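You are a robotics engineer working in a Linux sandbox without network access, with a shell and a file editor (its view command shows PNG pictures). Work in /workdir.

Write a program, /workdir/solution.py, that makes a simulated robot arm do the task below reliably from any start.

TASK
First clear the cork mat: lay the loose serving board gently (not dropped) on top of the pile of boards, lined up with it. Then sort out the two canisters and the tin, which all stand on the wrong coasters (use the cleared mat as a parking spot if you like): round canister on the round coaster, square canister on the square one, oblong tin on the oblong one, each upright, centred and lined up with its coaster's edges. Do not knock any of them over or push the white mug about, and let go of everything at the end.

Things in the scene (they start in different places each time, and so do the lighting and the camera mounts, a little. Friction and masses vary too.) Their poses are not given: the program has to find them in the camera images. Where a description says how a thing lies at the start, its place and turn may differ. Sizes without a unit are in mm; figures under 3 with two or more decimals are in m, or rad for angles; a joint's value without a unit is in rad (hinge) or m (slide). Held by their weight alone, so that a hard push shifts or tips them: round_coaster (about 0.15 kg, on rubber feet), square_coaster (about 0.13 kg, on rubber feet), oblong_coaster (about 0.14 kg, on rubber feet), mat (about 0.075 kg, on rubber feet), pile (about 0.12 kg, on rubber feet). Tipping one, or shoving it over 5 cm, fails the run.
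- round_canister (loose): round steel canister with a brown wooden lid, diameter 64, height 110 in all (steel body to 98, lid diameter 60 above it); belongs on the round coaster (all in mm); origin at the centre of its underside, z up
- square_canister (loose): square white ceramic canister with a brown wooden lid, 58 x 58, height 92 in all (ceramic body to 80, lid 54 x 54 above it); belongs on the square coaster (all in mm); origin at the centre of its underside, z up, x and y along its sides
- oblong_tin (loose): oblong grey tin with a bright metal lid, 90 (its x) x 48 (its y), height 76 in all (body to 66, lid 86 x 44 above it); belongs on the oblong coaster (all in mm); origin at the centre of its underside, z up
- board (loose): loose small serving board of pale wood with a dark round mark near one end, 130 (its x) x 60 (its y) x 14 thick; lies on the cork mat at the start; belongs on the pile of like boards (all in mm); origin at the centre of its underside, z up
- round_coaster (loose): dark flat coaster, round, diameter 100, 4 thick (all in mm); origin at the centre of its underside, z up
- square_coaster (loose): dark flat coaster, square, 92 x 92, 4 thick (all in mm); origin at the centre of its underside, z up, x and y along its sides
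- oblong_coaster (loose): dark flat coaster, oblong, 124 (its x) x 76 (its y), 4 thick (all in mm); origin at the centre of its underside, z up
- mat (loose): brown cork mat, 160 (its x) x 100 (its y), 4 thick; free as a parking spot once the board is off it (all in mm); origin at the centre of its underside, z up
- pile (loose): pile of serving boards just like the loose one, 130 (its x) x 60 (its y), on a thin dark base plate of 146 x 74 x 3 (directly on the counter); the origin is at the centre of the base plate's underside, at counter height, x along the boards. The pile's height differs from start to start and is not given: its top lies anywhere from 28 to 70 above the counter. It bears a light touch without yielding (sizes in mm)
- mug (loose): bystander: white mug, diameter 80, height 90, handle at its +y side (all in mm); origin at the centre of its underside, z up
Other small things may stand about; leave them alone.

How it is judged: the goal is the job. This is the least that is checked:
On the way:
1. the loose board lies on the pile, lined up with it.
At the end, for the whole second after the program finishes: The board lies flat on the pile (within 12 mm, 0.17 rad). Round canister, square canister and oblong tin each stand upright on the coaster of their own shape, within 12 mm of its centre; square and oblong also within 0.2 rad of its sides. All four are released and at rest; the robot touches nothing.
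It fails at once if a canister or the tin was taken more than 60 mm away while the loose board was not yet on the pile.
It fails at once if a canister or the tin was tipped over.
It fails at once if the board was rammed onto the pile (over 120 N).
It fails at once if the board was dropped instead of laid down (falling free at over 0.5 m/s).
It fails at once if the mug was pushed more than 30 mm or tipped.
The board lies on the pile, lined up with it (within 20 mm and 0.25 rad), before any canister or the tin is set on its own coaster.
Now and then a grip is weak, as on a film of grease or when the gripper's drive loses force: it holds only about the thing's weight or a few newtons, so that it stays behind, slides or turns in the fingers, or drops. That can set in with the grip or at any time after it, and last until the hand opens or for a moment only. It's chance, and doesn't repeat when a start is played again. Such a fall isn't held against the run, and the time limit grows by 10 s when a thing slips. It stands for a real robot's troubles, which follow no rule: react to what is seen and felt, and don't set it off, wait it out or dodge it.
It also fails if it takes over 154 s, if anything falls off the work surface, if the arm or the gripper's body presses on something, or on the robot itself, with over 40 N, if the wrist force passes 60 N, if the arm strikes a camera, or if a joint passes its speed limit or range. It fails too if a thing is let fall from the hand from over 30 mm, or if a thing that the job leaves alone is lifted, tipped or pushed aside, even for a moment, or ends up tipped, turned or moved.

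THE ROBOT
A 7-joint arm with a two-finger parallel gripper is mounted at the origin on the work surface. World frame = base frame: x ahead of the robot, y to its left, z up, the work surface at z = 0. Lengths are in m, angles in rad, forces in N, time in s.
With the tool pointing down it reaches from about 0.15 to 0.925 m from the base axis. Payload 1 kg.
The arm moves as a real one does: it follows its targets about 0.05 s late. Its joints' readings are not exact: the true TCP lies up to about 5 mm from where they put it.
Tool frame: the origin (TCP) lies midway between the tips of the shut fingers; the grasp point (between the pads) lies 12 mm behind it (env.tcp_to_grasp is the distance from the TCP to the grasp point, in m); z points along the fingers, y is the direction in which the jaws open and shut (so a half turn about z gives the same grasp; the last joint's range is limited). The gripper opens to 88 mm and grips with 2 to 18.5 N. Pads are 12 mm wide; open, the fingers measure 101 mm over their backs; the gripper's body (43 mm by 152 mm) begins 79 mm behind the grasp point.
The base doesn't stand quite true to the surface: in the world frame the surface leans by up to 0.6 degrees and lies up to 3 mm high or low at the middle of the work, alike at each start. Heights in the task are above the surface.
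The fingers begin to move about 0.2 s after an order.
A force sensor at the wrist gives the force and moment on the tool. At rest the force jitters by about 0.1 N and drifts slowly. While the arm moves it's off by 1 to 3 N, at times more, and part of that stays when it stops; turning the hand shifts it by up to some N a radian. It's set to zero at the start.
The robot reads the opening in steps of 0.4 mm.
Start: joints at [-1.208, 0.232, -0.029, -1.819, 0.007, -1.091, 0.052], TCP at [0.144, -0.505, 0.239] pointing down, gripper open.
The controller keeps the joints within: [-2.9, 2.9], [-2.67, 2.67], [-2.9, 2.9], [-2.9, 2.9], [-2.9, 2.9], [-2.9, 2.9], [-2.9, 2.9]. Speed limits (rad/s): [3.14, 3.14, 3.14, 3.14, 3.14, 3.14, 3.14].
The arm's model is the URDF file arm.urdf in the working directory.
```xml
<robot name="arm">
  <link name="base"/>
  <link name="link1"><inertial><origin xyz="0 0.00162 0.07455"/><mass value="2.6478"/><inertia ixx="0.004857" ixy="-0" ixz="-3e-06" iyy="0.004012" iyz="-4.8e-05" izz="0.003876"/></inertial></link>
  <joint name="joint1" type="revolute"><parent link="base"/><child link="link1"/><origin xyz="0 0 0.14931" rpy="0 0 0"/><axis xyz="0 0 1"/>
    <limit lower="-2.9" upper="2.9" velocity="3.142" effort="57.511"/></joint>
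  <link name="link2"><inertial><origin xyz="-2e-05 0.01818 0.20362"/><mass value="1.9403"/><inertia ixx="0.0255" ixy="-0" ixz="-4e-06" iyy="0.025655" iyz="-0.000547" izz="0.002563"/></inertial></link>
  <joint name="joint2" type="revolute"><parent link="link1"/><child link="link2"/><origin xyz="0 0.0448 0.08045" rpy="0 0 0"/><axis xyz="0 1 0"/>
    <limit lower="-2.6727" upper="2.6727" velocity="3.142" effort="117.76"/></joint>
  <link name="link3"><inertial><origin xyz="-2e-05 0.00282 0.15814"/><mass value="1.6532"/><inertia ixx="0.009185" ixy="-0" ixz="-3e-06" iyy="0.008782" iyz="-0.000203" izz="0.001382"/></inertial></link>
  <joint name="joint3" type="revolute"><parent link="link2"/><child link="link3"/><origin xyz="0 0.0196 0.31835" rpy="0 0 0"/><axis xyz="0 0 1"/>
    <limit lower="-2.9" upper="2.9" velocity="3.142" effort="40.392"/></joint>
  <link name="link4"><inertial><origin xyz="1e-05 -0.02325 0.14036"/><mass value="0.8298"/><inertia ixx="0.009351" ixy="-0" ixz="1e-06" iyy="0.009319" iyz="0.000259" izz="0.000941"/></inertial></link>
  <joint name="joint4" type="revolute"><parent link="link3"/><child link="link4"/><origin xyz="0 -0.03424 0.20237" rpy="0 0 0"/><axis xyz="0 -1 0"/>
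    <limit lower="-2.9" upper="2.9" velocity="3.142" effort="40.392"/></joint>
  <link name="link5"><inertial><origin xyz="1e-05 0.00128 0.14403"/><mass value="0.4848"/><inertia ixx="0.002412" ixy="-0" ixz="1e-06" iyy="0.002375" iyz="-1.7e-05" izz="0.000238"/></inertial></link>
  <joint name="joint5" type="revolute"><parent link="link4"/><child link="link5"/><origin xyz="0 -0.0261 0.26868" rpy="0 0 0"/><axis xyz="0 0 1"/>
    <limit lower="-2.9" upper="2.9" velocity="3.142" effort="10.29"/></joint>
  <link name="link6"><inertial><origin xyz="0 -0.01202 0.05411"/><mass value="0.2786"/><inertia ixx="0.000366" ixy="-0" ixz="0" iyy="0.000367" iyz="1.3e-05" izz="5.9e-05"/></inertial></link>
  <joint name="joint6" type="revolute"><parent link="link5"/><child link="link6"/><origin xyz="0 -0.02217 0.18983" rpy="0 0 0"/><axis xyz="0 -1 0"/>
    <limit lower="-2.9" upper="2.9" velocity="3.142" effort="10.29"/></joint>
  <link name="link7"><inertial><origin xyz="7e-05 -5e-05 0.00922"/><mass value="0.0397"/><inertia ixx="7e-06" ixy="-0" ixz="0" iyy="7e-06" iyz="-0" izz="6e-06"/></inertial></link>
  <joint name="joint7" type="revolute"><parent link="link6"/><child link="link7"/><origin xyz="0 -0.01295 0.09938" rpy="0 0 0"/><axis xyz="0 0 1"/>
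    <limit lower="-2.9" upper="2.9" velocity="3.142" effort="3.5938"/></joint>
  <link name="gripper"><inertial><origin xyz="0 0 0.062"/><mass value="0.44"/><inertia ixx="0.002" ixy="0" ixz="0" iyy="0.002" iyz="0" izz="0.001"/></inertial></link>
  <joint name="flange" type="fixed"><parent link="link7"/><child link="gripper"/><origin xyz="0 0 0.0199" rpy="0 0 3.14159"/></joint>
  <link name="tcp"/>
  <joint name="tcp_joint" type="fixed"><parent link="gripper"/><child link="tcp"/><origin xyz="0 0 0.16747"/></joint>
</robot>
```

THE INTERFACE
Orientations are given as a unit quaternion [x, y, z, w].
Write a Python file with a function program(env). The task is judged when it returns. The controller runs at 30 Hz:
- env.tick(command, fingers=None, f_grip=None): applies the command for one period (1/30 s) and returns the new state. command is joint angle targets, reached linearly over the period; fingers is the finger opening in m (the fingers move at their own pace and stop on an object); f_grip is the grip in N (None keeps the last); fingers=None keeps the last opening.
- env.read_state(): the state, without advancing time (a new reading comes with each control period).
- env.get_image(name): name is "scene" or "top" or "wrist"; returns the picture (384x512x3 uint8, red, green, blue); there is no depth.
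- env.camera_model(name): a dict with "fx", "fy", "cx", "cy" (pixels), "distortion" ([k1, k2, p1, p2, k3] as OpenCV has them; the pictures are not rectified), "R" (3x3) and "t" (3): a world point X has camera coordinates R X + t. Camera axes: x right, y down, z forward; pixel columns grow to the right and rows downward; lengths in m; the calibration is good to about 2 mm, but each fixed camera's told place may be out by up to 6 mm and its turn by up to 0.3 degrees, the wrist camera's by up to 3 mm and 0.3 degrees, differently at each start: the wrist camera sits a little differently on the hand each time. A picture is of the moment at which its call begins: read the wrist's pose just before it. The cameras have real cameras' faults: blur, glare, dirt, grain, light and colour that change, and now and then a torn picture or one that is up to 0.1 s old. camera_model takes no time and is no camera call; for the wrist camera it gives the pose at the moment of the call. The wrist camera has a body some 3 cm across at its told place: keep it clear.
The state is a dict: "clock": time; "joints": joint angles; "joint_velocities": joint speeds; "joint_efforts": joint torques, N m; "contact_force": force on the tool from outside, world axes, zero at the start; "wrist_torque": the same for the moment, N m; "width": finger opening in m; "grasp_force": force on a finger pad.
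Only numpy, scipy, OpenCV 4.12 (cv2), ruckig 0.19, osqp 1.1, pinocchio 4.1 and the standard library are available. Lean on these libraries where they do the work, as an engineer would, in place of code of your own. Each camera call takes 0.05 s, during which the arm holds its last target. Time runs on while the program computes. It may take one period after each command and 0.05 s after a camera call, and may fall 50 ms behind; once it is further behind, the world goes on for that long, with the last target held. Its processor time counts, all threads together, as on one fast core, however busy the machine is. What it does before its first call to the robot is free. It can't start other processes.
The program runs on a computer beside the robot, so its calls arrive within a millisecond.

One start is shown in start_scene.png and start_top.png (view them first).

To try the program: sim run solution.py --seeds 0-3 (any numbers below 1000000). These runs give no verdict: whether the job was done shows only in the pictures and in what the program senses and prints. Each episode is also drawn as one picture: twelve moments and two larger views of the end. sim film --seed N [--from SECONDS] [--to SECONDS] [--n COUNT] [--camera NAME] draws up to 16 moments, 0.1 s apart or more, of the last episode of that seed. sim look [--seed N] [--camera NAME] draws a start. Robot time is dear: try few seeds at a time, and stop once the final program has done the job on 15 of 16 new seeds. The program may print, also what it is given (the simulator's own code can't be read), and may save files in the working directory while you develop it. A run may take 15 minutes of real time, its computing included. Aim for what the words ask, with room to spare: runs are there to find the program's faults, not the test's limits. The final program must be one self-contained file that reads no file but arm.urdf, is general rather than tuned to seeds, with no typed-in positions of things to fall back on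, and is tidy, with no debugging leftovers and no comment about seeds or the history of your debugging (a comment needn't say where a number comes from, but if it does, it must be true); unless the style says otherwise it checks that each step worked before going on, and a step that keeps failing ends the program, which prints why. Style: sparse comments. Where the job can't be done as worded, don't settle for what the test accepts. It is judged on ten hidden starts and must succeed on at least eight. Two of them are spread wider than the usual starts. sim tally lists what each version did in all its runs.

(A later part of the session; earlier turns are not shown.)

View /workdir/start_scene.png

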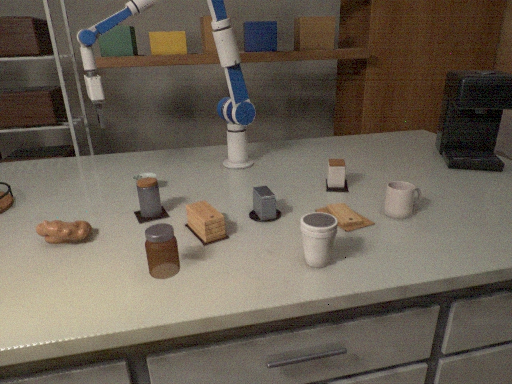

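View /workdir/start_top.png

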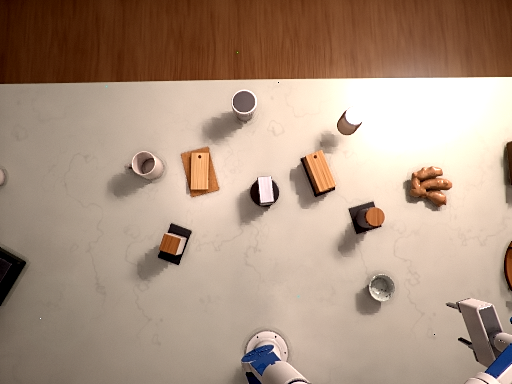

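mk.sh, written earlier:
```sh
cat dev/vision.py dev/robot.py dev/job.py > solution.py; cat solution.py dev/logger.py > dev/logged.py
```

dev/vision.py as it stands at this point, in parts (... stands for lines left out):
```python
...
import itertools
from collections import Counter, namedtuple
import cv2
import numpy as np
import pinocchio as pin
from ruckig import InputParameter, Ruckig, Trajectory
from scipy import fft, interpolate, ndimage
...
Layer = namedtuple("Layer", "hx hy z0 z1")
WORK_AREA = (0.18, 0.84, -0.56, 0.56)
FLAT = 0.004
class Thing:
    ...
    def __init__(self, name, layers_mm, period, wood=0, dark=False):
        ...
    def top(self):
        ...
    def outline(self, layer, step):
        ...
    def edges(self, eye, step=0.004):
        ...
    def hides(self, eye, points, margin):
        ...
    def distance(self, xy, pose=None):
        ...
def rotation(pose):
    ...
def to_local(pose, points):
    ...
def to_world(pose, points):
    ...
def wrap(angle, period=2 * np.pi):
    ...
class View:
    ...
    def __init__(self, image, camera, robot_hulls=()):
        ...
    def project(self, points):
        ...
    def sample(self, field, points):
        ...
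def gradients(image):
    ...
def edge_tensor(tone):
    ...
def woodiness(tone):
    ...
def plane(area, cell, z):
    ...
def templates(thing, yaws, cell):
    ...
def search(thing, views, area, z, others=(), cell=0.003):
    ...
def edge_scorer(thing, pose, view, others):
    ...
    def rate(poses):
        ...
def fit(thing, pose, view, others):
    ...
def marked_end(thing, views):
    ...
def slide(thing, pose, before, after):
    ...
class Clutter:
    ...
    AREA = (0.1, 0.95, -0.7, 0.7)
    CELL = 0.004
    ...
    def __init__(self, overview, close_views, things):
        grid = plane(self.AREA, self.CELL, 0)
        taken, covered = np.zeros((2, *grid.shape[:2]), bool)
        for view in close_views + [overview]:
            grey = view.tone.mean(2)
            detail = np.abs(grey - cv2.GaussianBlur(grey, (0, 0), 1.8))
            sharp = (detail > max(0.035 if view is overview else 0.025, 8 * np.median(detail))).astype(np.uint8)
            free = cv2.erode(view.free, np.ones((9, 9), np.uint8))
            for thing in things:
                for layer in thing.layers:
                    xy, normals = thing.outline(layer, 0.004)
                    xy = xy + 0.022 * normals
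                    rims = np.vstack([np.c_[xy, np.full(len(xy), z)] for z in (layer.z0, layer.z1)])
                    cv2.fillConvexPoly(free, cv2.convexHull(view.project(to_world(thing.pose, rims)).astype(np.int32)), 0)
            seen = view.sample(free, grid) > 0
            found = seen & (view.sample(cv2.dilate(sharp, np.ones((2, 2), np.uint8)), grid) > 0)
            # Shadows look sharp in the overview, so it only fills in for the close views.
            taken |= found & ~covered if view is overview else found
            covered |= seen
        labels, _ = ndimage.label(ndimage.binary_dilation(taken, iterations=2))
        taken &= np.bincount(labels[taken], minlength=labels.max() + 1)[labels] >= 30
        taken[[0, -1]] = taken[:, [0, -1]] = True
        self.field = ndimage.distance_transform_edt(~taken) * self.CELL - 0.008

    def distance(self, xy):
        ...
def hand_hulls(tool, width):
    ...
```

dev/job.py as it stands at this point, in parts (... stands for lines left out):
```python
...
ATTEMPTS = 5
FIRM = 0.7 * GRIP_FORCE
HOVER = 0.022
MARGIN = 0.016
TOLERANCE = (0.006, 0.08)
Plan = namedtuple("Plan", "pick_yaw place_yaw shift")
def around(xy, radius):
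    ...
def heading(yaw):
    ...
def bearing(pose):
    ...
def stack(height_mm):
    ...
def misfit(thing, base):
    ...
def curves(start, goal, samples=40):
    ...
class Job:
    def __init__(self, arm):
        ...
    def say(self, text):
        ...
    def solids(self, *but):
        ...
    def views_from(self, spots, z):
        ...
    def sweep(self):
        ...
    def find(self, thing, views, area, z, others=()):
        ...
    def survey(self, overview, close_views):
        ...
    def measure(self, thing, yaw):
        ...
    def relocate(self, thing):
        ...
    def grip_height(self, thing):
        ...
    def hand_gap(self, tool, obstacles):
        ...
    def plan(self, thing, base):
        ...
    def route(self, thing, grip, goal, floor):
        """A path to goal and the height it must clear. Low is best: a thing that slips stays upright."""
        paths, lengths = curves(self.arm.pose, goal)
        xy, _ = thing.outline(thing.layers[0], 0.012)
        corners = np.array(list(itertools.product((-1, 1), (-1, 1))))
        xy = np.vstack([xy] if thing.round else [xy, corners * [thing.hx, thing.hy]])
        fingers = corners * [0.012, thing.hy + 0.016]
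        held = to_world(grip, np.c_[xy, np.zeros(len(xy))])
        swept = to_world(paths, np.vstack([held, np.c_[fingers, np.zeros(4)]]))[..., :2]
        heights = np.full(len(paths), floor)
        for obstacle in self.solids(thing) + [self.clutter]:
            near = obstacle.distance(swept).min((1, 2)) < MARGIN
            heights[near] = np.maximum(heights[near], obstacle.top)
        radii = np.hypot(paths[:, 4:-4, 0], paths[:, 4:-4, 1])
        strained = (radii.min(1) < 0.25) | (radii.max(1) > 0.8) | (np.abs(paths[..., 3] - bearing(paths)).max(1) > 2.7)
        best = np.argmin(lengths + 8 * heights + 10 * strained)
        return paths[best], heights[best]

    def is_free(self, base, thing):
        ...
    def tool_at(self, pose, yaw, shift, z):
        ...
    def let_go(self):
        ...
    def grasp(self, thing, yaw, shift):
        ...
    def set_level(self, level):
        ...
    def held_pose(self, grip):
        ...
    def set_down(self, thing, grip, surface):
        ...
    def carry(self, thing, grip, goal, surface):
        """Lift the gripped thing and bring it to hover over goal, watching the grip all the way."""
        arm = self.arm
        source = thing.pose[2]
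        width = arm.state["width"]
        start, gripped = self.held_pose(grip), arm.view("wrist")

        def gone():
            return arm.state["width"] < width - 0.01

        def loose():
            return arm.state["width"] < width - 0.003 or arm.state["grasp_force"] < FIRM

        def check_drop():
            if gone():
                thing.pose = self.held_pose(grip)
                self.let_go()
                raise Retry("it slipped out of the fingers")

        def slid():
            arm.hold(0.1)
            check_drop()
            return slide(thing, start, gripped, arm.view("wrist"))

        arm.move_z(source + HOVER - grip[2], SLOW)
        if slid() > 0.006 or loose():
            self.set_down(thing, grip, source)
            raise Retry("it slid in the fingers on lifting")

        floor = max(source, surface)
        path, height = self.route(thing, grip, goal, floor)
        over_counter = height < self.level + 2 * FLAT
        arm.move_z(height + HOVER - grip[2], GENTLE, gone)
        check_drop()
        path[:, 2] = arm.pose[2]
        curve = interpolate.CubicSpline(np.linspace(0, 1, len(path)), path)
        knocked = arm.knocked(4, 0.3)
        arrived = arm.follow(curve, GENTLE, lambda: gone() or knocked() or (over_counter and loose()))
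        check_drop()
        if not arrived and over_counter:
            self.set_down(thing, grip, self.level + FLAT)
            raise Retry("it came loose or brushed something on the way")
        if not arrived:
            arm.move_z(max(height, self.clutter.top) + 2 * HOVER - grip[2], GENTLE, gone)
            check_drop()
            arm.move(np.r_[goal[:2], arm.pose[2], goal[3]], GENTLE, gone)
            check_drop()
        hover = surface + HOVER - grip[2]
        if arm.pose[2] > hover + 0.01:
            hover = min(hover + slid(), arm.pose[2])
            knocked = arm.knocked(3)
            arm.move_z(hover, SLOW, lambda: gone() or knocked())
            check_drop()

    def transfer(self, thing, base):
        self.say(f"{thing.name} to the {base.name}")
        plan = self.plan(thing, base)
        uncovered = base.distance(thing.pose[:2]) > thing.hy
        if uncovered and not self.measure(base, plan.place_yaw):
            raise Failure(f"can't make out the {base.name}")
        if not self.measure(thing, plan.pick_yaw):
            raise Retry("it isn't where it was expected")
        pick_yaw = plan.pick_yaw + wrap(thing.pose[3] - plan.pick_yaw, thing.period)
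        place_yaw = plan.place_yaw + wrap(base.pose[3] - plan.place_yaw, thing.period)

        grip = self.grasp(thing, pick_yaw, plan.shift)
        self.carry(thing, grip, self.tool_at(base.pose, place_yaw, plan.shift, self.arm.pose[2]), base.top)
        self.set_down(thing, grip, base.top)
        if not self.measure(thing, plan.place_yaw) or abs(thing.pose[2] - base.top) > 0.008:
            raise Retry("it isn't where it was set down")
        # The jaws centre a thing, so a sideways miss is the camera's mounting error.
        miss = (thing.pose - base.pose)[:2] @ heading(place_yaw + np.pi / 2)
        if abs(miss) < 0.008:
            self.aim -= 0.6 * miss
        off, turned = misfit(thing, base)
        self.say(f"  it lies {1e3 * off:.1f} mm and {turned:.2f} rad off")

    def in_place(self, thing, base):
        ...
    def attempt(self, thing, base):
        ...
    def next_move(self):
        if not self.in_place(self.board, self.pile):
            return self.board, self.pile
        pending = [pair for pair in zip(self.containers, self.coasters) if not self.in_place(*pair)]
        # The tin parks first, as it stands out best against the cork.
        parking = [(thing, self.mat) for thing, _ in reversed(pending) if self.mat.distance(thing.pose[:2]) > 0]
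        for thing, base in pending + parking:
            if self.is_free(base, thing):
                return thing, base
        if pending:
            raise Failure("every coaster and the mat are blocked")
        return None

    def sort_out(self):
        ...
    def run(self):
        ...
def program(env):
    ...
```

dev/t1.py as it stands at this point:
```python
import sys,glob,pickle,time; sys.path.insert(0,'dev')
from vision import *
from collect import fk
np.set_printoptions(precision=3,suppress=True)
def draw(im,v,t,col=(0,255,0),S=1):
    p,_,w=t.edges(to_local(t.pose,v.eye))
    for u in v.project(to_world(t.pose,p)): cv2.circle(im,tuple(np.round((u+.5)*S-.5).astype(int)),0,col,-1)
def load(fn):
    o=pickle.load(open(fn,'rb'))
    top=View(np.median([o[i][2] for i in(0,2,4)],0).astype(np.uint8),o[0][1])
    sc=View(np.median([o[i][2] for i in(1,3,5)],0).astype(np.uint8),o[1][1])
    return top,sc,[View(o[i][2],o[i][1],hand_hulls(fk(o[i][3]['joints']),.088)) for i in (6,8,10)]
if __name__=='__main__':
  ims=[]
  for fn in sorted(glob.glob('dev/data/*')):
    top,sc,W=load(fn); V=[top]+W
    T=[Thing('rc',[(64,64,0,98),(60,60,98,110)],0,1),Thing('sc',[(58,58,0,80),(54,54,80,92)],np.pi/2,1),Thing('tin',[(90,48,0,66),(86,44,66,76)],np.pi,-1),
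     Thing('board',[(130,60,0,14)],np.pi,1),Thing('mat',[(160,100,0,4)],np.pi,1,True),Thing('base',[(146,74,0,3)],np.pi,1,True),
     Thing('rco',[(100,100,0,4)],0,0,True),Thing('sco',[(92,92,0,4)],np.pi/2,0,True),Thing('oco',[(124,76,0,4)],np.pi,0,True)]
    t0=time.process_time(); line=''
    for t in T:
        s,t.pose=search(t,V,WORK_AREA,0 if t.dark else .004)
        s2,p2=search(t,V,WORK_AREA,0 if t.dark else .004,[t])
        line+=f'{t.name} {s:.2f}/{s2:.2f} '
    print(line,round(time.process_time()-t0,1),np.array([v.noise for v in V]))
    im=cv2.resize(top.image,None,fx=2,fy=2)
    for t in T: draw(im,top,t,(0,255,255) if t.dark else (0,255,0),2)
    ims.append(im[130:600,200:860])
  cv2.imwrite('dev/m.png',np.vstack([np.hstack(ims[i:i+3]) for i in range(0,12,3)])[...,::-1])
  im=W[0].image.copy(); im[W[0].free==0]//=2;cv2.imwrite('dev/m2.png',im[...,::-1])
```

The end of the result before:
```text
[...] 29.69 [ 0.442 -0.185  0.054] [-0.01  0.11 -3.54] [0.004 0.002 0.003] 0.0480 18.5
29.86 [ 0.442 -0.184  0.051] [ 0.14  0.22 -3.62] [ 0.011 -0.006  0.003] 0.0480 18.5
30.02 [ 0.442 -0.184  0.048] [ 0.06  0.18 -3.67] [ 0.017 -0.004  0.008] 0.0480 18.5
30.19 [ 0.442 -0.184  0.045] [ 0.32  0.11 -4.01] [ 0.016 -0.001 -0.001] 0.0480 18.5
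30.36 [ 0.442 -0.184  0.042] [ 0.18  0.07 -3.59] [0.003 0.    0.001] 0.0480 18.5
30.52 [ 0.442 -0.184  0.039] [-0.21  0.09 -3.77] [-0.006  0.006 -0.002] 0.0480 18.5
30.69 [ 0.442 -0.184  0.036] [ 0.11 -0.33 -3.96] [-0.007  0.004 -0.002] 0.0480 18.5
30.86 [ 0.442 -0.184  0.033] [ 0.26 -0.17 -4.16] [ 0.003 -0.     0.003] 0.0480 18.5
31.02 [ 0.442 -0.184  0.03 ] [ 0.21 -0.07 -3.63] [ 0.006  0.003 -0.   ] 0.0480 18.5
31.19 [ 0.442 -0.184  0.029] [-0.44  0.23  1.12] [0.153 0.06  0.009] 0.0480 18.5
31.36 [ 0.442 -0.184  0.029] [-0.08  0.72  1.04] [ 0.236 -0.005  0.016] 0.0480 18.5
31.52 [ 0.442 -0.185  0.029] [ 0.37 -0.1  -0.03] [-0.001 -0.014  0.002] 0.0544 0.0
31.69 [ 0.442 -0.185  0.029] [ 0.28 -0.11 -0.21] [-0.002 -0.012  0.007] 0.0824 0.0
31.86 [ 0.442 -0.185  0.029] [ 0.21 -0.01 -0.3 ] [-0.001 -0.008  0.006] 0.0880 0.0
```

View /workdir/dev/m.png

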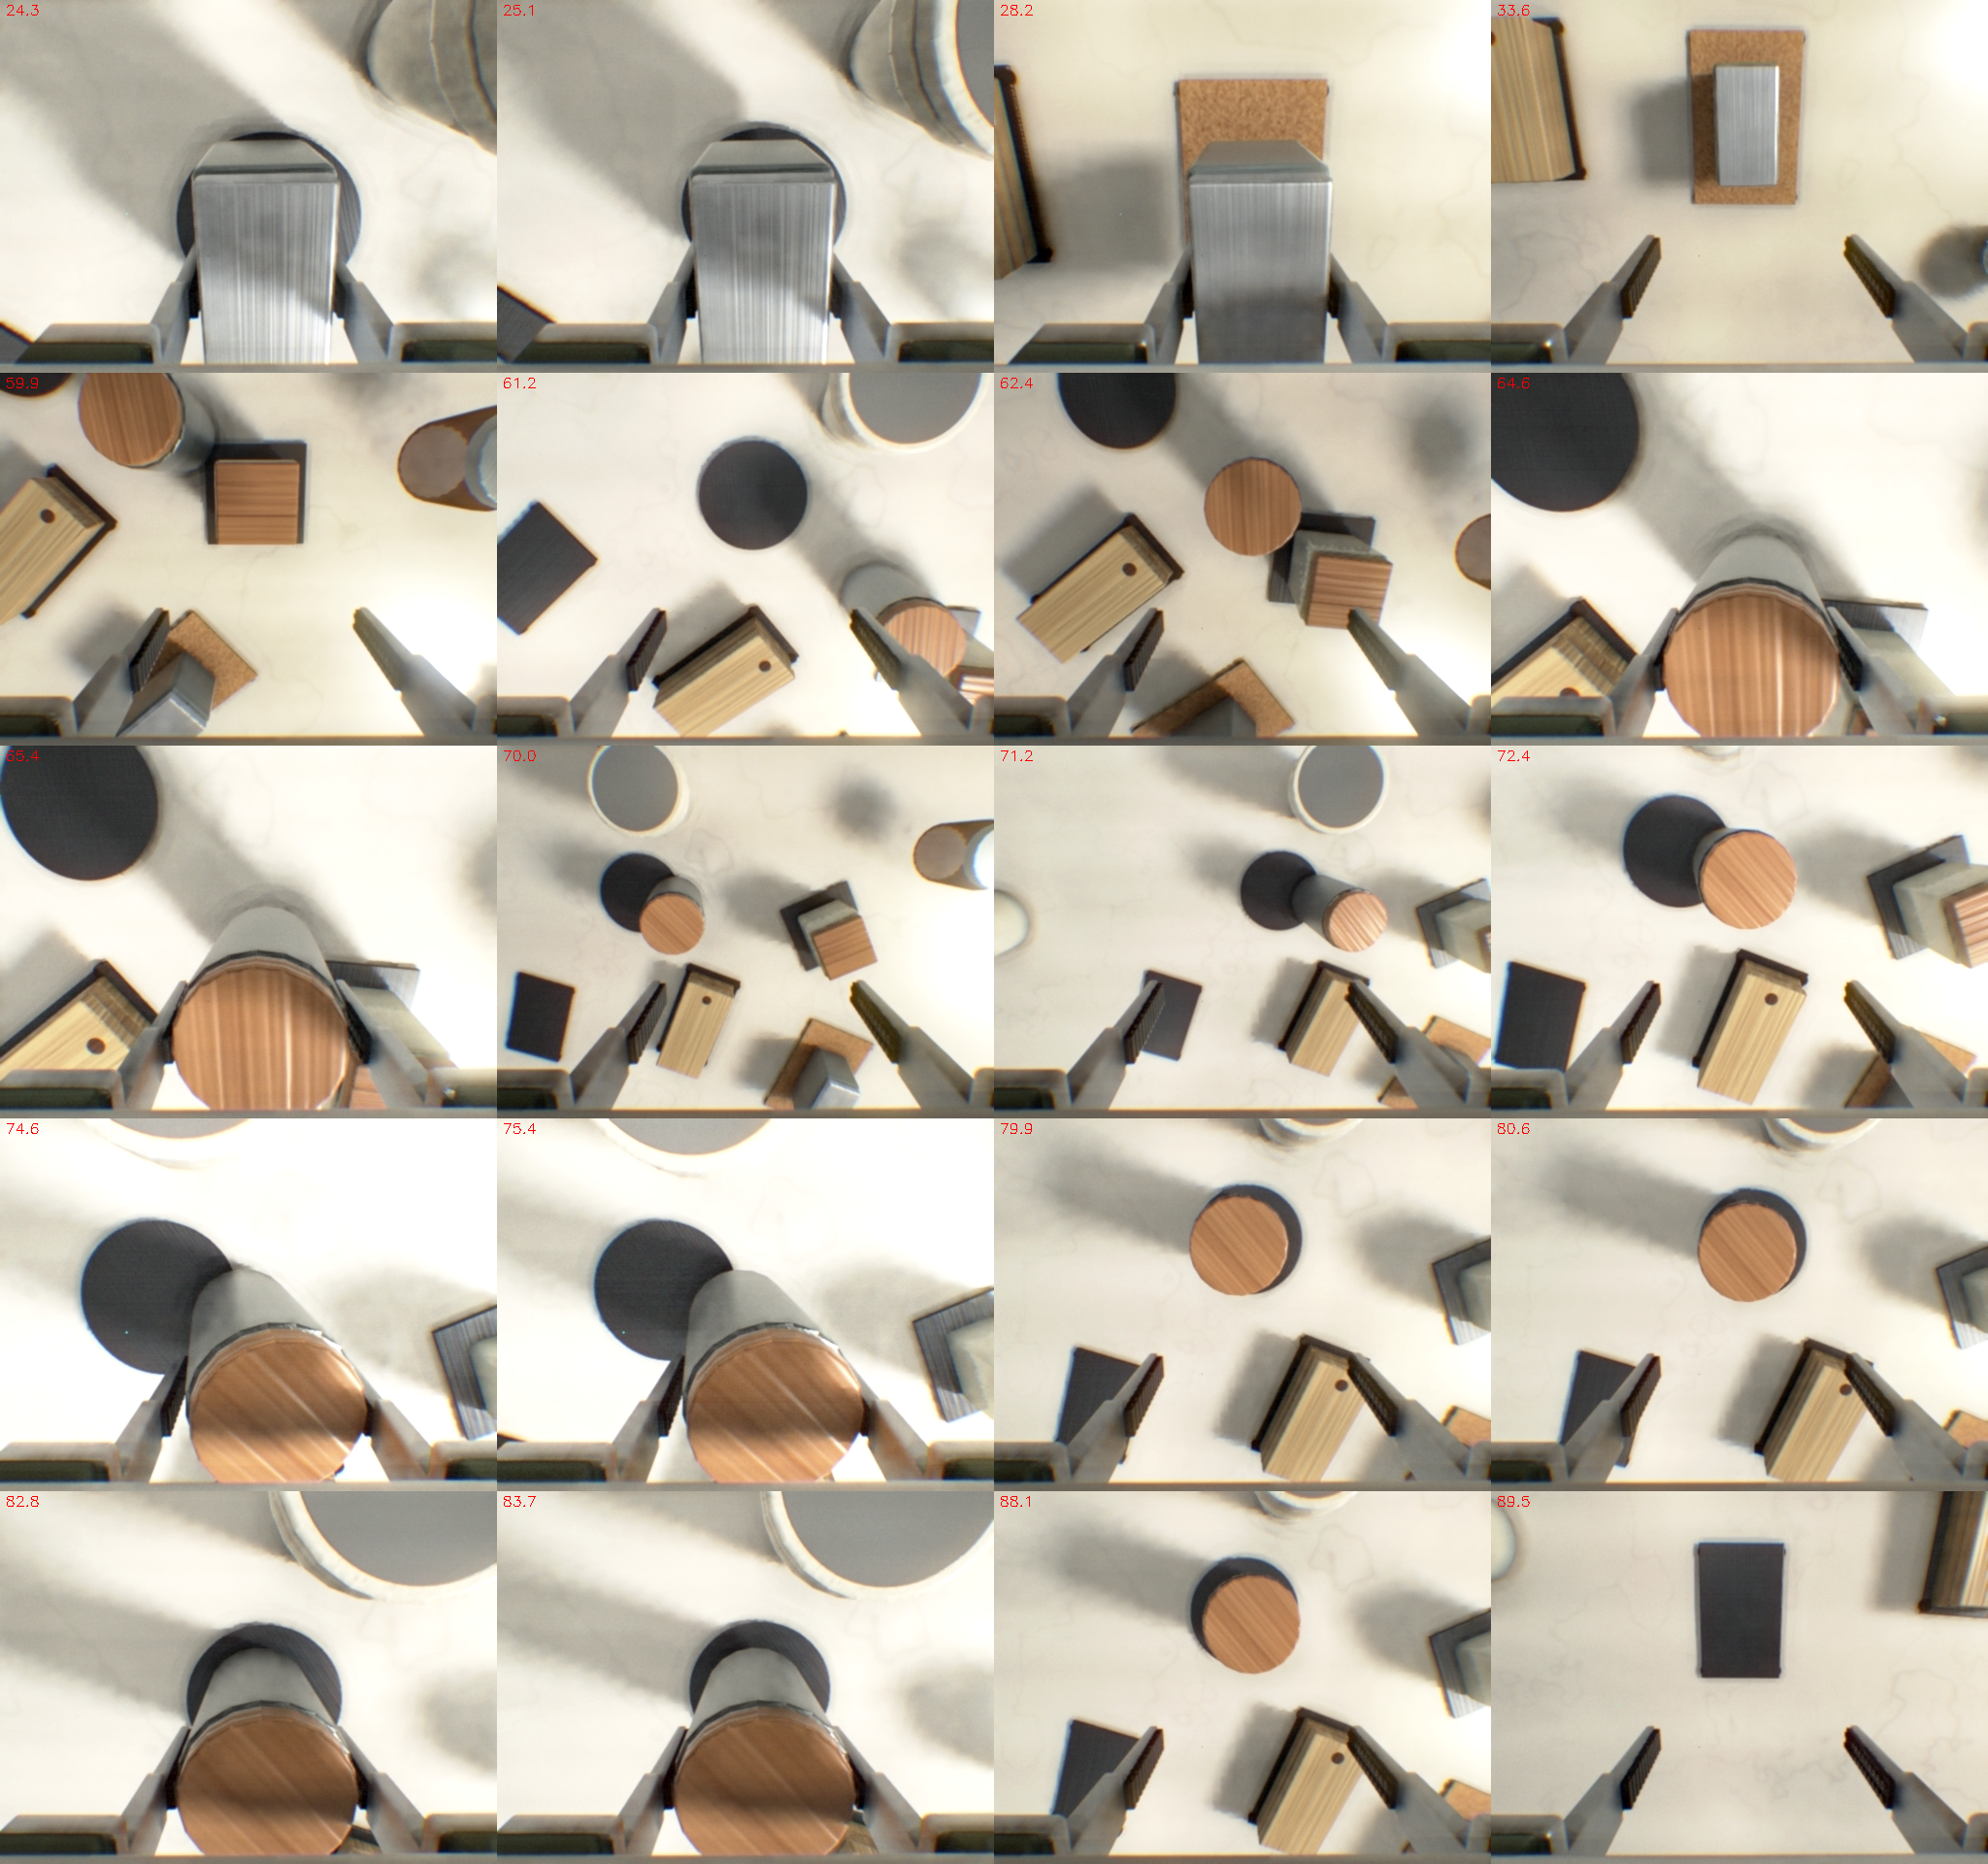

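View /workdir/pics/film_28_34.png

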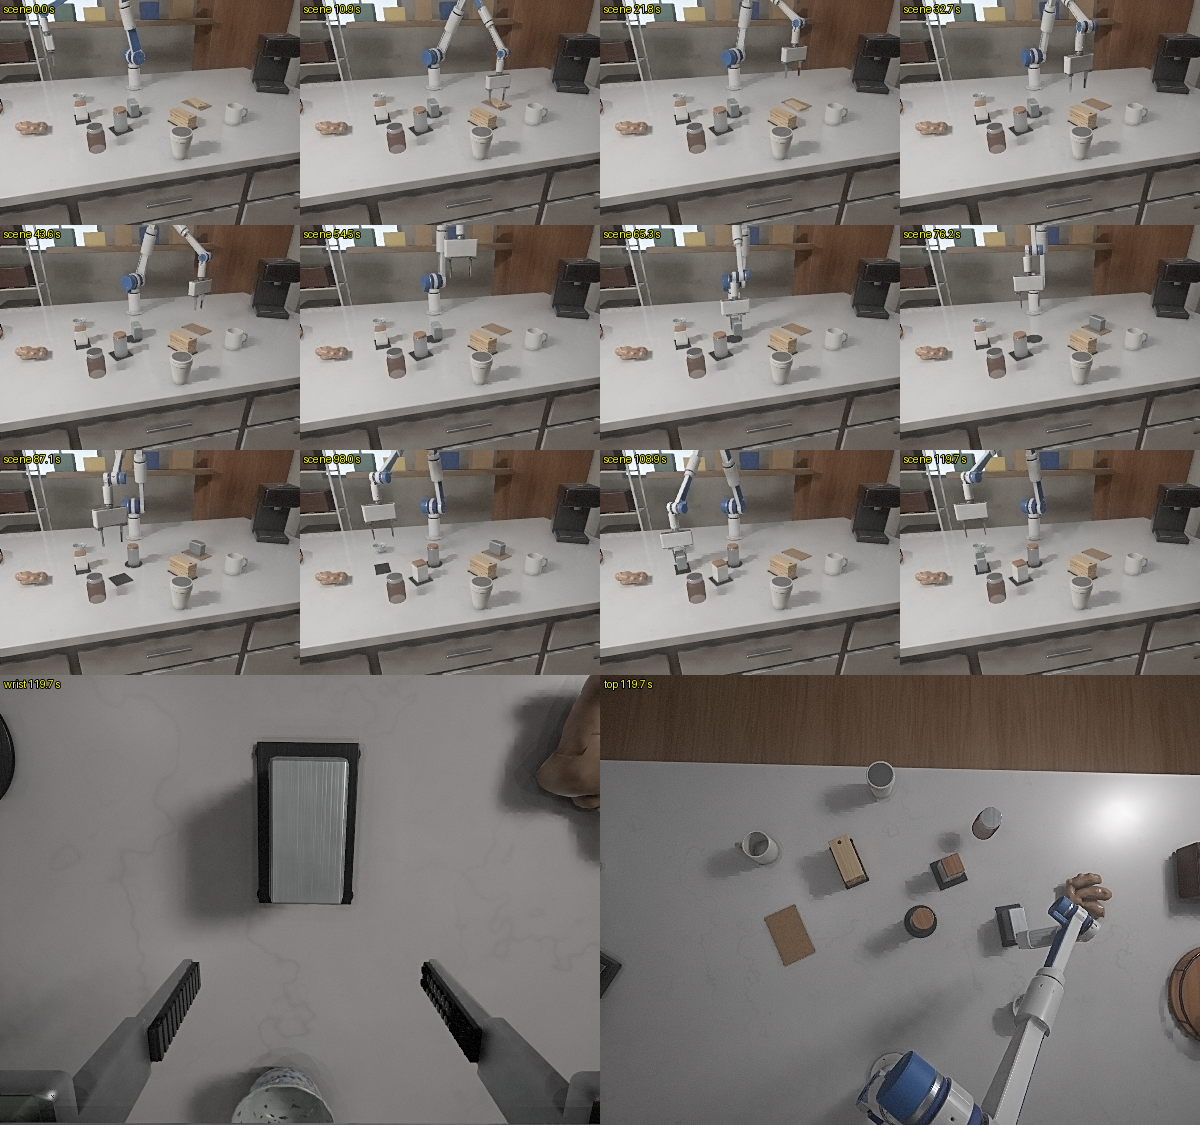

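```bash
cd /workdir; OMP_NUM_THREADS=1 python3 dev/t5.py 'dev/logs/*'; python3 - <<'E'
import sys,glob; sys.path.insert(0,'.'); sys.path.insert(0,'dev')
from t1 import *
for fn in sorted(glob.glob('dev/data/*'))[:3]:
    top,sc,W=load(fn)
    for area in ((.7,.9,-.12,.15),(.65,.85,-.4,-.2)):
        r=[(search(Thing('c',[(d,d,0,h)],0),[top,sc],area,0)[0],d,h) for d in range(52,92,6) for h in range(80,170,6)]
        print(max(r))
E
```

View /workdir/dev/m.png

```text
boa h0.058 s0 gap61 | tin h0.004 s0 gap84 | rou h0.004 s0 gap31 | squ h0.004 s0 gap61 | tin h0.004 s0 gap60 |  1.2 0.5
boa h0.052 s0 gap44 | tin h0.004 s0 gap53 | rou h0.004 s0 gap83 | squ h0.004 s0 gap122 | tin h0.004 s0 gap65 |  1.1 0.5
boa h0.064 s0 gap119 | tin h0.004 s0 gap89 | rou h0.004 s0 gap49 | squ h0.004 s0 gap68 | tin h0.004 s0 gap98 |  1.2 0.5
boa h0.058 s0 gap134 | tin h0.140 s0 gap35 | rou h0.004 s0 gap96 | squ h0.004 s0 gap69 | tin h0.004 s0 gap165 |  1.1 0.5
boa h0.028 s0 gap106 | tin h0.042 s0 gap28 | rou h0.004 s0 gap69 | squ h0.042 s0 gap154 | tin h0.004 s0 gap107 |  1.1 0.5
boa h0.058 s0.015 gap64 | tin h0.140 s0 gap34 | rou h0.072 s0 gap101 | squ h0.004 s0 gap104 | tin h0.004 s0 gap109 |  1.1 0.5
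(np.float32(0.78023), 70, 110)
(np.float32(0.53669184), 58, 104)
(np.float32(0.76625097), 70, 122)
(np.float32(0.65992624), 58, 122)
(np.float32(0.78755206), 70, 116)
(np.float32(0.5757065), 58, 110)
```

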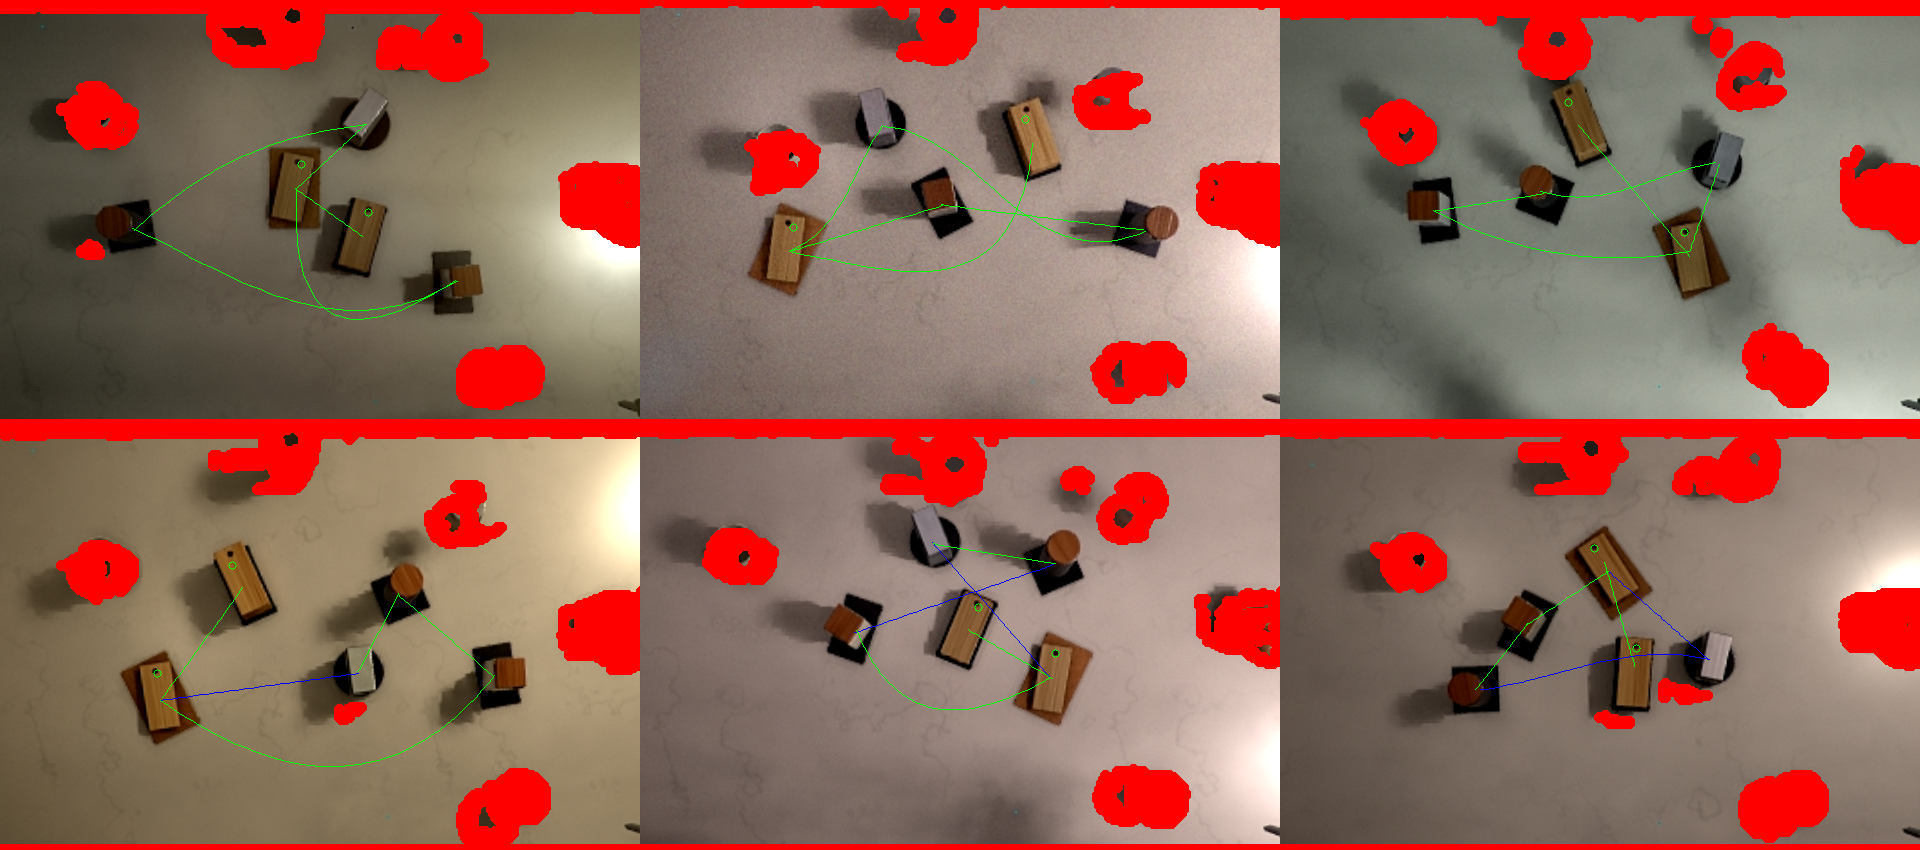

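```bash
cd /workdir; python3 - <<'E'
s=open('dev/vision.py').read()
s=s.replace('''            seen = view.sample(free, grid) > 0
            found = seen & (view.sample(cv2.dilate(sharp, np.ones((2, 2), np.uint8)), grid) > 0)
''','''            found = view.sample(free & cv2.dilate(sharp, np.ones((2, 2), np.uint8)), grid) > 0
''').replace("covered |= seen","covered |= ndimage.binary_erosion(view.sample(view.free, grid), iterations=3)")
open('dev/vision.py','w').write(s)
s=open('dev/job.py').read()
s=s.replace("lengths + 8 * heights + 10 * strained","lengths + 8 * heights + 0.3 * (heights > floor) + 10 * strained")
s=s.replace("if abs(miss) < 0.008:","if abs(miss) < 0.008 and not self.mishaps[thing]:").replace("slid() > 0.006","slid() > 0.008")
s=s.replace('''        # The tin parks first''','''        pending.sort(key=lambda pair: -self.mishaps[pair[0]])
        # The tin parks first''')
s=s.replace('''        pending.sort(key=lambda pair: -self.mishaps[pair[0]])
''','').replace("for thing, base in pending + parking:","for thing, base in sorted(pending, key=lambda pair: -self.mishaps[pair[0]]) + parking:")
open('dev/job.py','w').write(s)
E
sh dev/mk.sh; OMP_NUM_THREADS=1 python3 dev/t5.py 'dev/data/*'; OMP_NUM_THREADS=1 python3 dev/t5.py 'dev/old/*'; cp dev/m.png dev/m2.png;  OMP_NUM_THREADS=1 python3 dev/t5.py 'dev/logs/*'; python3 -c "
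import cv2,numpy as np
cv2.imwrite('dev/m.png',np.vstack([cv2.imread('dev/m.png'),cv2.imread('dev/m2.png')[:1275]]))"
```

View /workdir/dev/m.png

```text
boa h0.040 s0 gap125 | tin h0.004 s0 gap75 | rou h0.004 s0 gap144 | squ h0.004 s0 gap99 | tin h0.004 s0 gap121 |  1.2 0.5
boa h0.070 s0 gap106 | tin h0.004 s0 gap45 | rou h0.004 s0 gap191 | squ h0.004 s0 gap75 | tin h0.004 s0 gap139 |  1.1 0.4
boa h0.058 s0 gap16 | tin h0.072 s0 gap67 | rou h0.004 s0 gap97 | squ h0.004 s0 gap38 | tin h0.004 s0 gap44 |  1.1 0.4
boa h0.080 s0 gap56 | tin h0.004 s0 gap42 | rou h0.004 s0 gap115 | squ h0.004 s0 gap173 | tin h0.004 s0 gap38 |  1.1 0.5
boa h0.028 s0 gap14 | tin h0.004 s0 gap83 | rou h0.004 s0 gap190 | squ h0.004 s0 gap75 | tin h0.004 s0 gap26 |  1.1 0.5
boa h0.070 s0 gap41 | tin h0.004 s0 gap123 | rou h0.004 s0 gap133 | squ h0.004 s0 gap117 | tin h0.004 s0 gap101 |  1.1 0.4
boa h0.058 s0 gap104 | tin h0.004 s0 gap89 | rou h0.004 s0 gap95 | squ h0.004 s0 gap78 | tin h0.004 s0 gap87 |  1.1 0.4
boa h0.034 s0 gap28 | tin h0.004 s0 gap86 | rou h0.004 s0 gap208 | squ h0.004 s0 gap117 | tin h0.004 s0 gap18 |  1.1 0.5
boa h0.028 s0 gap127 | tin h0.004 s0 gap107 | rou h0.004 s0 gap112 | squ h0.004 s0 gap38 | tin h0.004 s0 gap121 |  1.2 0.5
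boa h0.034 s0 gap37 | tin h0.004 s0 gap63 | rou h0.004 s0 gap120 | squ h0.004 s0 gap101 | tin h0.004 s0 gap25 |  1.2 0.5
boa h0.140 s0.03 gap46 | tin h0.004 s0 gap41 | rou h0.004 s0 gap190 | squ h0.004 s0 gap53 | tin h0.004 s0 gap72 |  1.1 0.5
boa h0.034 s0 gap35 | tin h0.004 s0 gap-8 | rou h0.004 s0 gap58 | squ h0.004 s0 gap110 | tin h0.004 s0 gap69 |  1.2 0.5
boa h0.070 s0 gap107 | tin h0.004 s0 gap63 | rou h0.004 s0 gap187 | squ h0.004 s0 gap67 | tin h0.004 s0 gap139 |  1.1 0.5
boa h0.046 s0 gap123 | tin h0.004 s0 gap73 | rou h0.004 s0 gap144 | squ h0.004 s0 gap101 | tin h0.004 s0 gap118 |  1.1 0.5
boa h0.052 s0 gap55 | tin h0.004 s0 gap38 | rou h0.066 s0 gap55 | squ h0.004 s0 gap92 | tin h0.004 s0 gap105 |  1.2 0.5
boa h0.064 s0 gap103 | tin h0.004 s0 gap11 | rou h0.004 s0 gap136 | squ h0.004 s0 gap31 | tin h0.004 s0 gap139 |  1.1 0.5
boa h0.058 s0 gap108 | tin h0.004 s0 gap180 | rou h0.004 s0 gap50 | squ h0.004 s0 gap193 | tin h0.004 s0 gap122 |  1.2 0.5
boa h0.028 s0 gap63 | tin h0.042 s0 gap84 | rou h0.004 s0 gap73 | squ h0.004 s0 gap64 | tin h0.004 s0 gap62 |  1.2 0.5
boa h0.028 s0 gap58 | tin h0.004 s0 gap117 | rou h0.004 s0 gap167 | squ h0.004 s0 gap141 | tin h0.004 s0 gap51 |  1.1 0.5
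boa h0.058 s0 gap52 | tin h0.004 s0 gap48 | rou h0.004 s0 gap68 | squ h0.004 s0 gap191 | tin h0.004 s0 gap46 |  1.1 0.5
boa h0.058 s0 gap61 | tin h0.004 s0 gap84 | rou h0.004 s0 gap155 | squ h0.004 s0 gap116 | tin h0.004 s0 gap60 |  1.1 0.5
boa h0.052 s0 gap44 | tin h0.004 s0 gap53 | rou h0.004 s0 gap83 | squ h0.004 s0 gap122 | tin h0.004 s0 gap65 |  1.2 0.5
boa h0.064 s0 gap119 | tin h0.004 s0 gap89 | rou h0.004 s0 gap49 | squ h0.004 s0 gap68 | tin h0.004 s0 gap98 |  1.1 0.5
boa h0.058 s0 gap134 | tin h0.004 s0 gap98 | rou h0.004 s0 gap96 | squ h0.004 s0 gap69 | tin h0.004 s0 gap165 |  1.2 0.5
boa h0.028 s0 gap106 | tin h0.042 s0 gap28 | rou h0.004 s0 gap69 | squ h0.042 s0 gap154 | tin h0.004 s0 gap107 |  1.2 0.5
boa h0.058 s0 gap73 | tin h0.004 s0 gap57 | rou h0.004 s0 gap101 | squ h0.004 s0 gap104 | tin h0.004 s0 gap106 |  1.1 0.5
```

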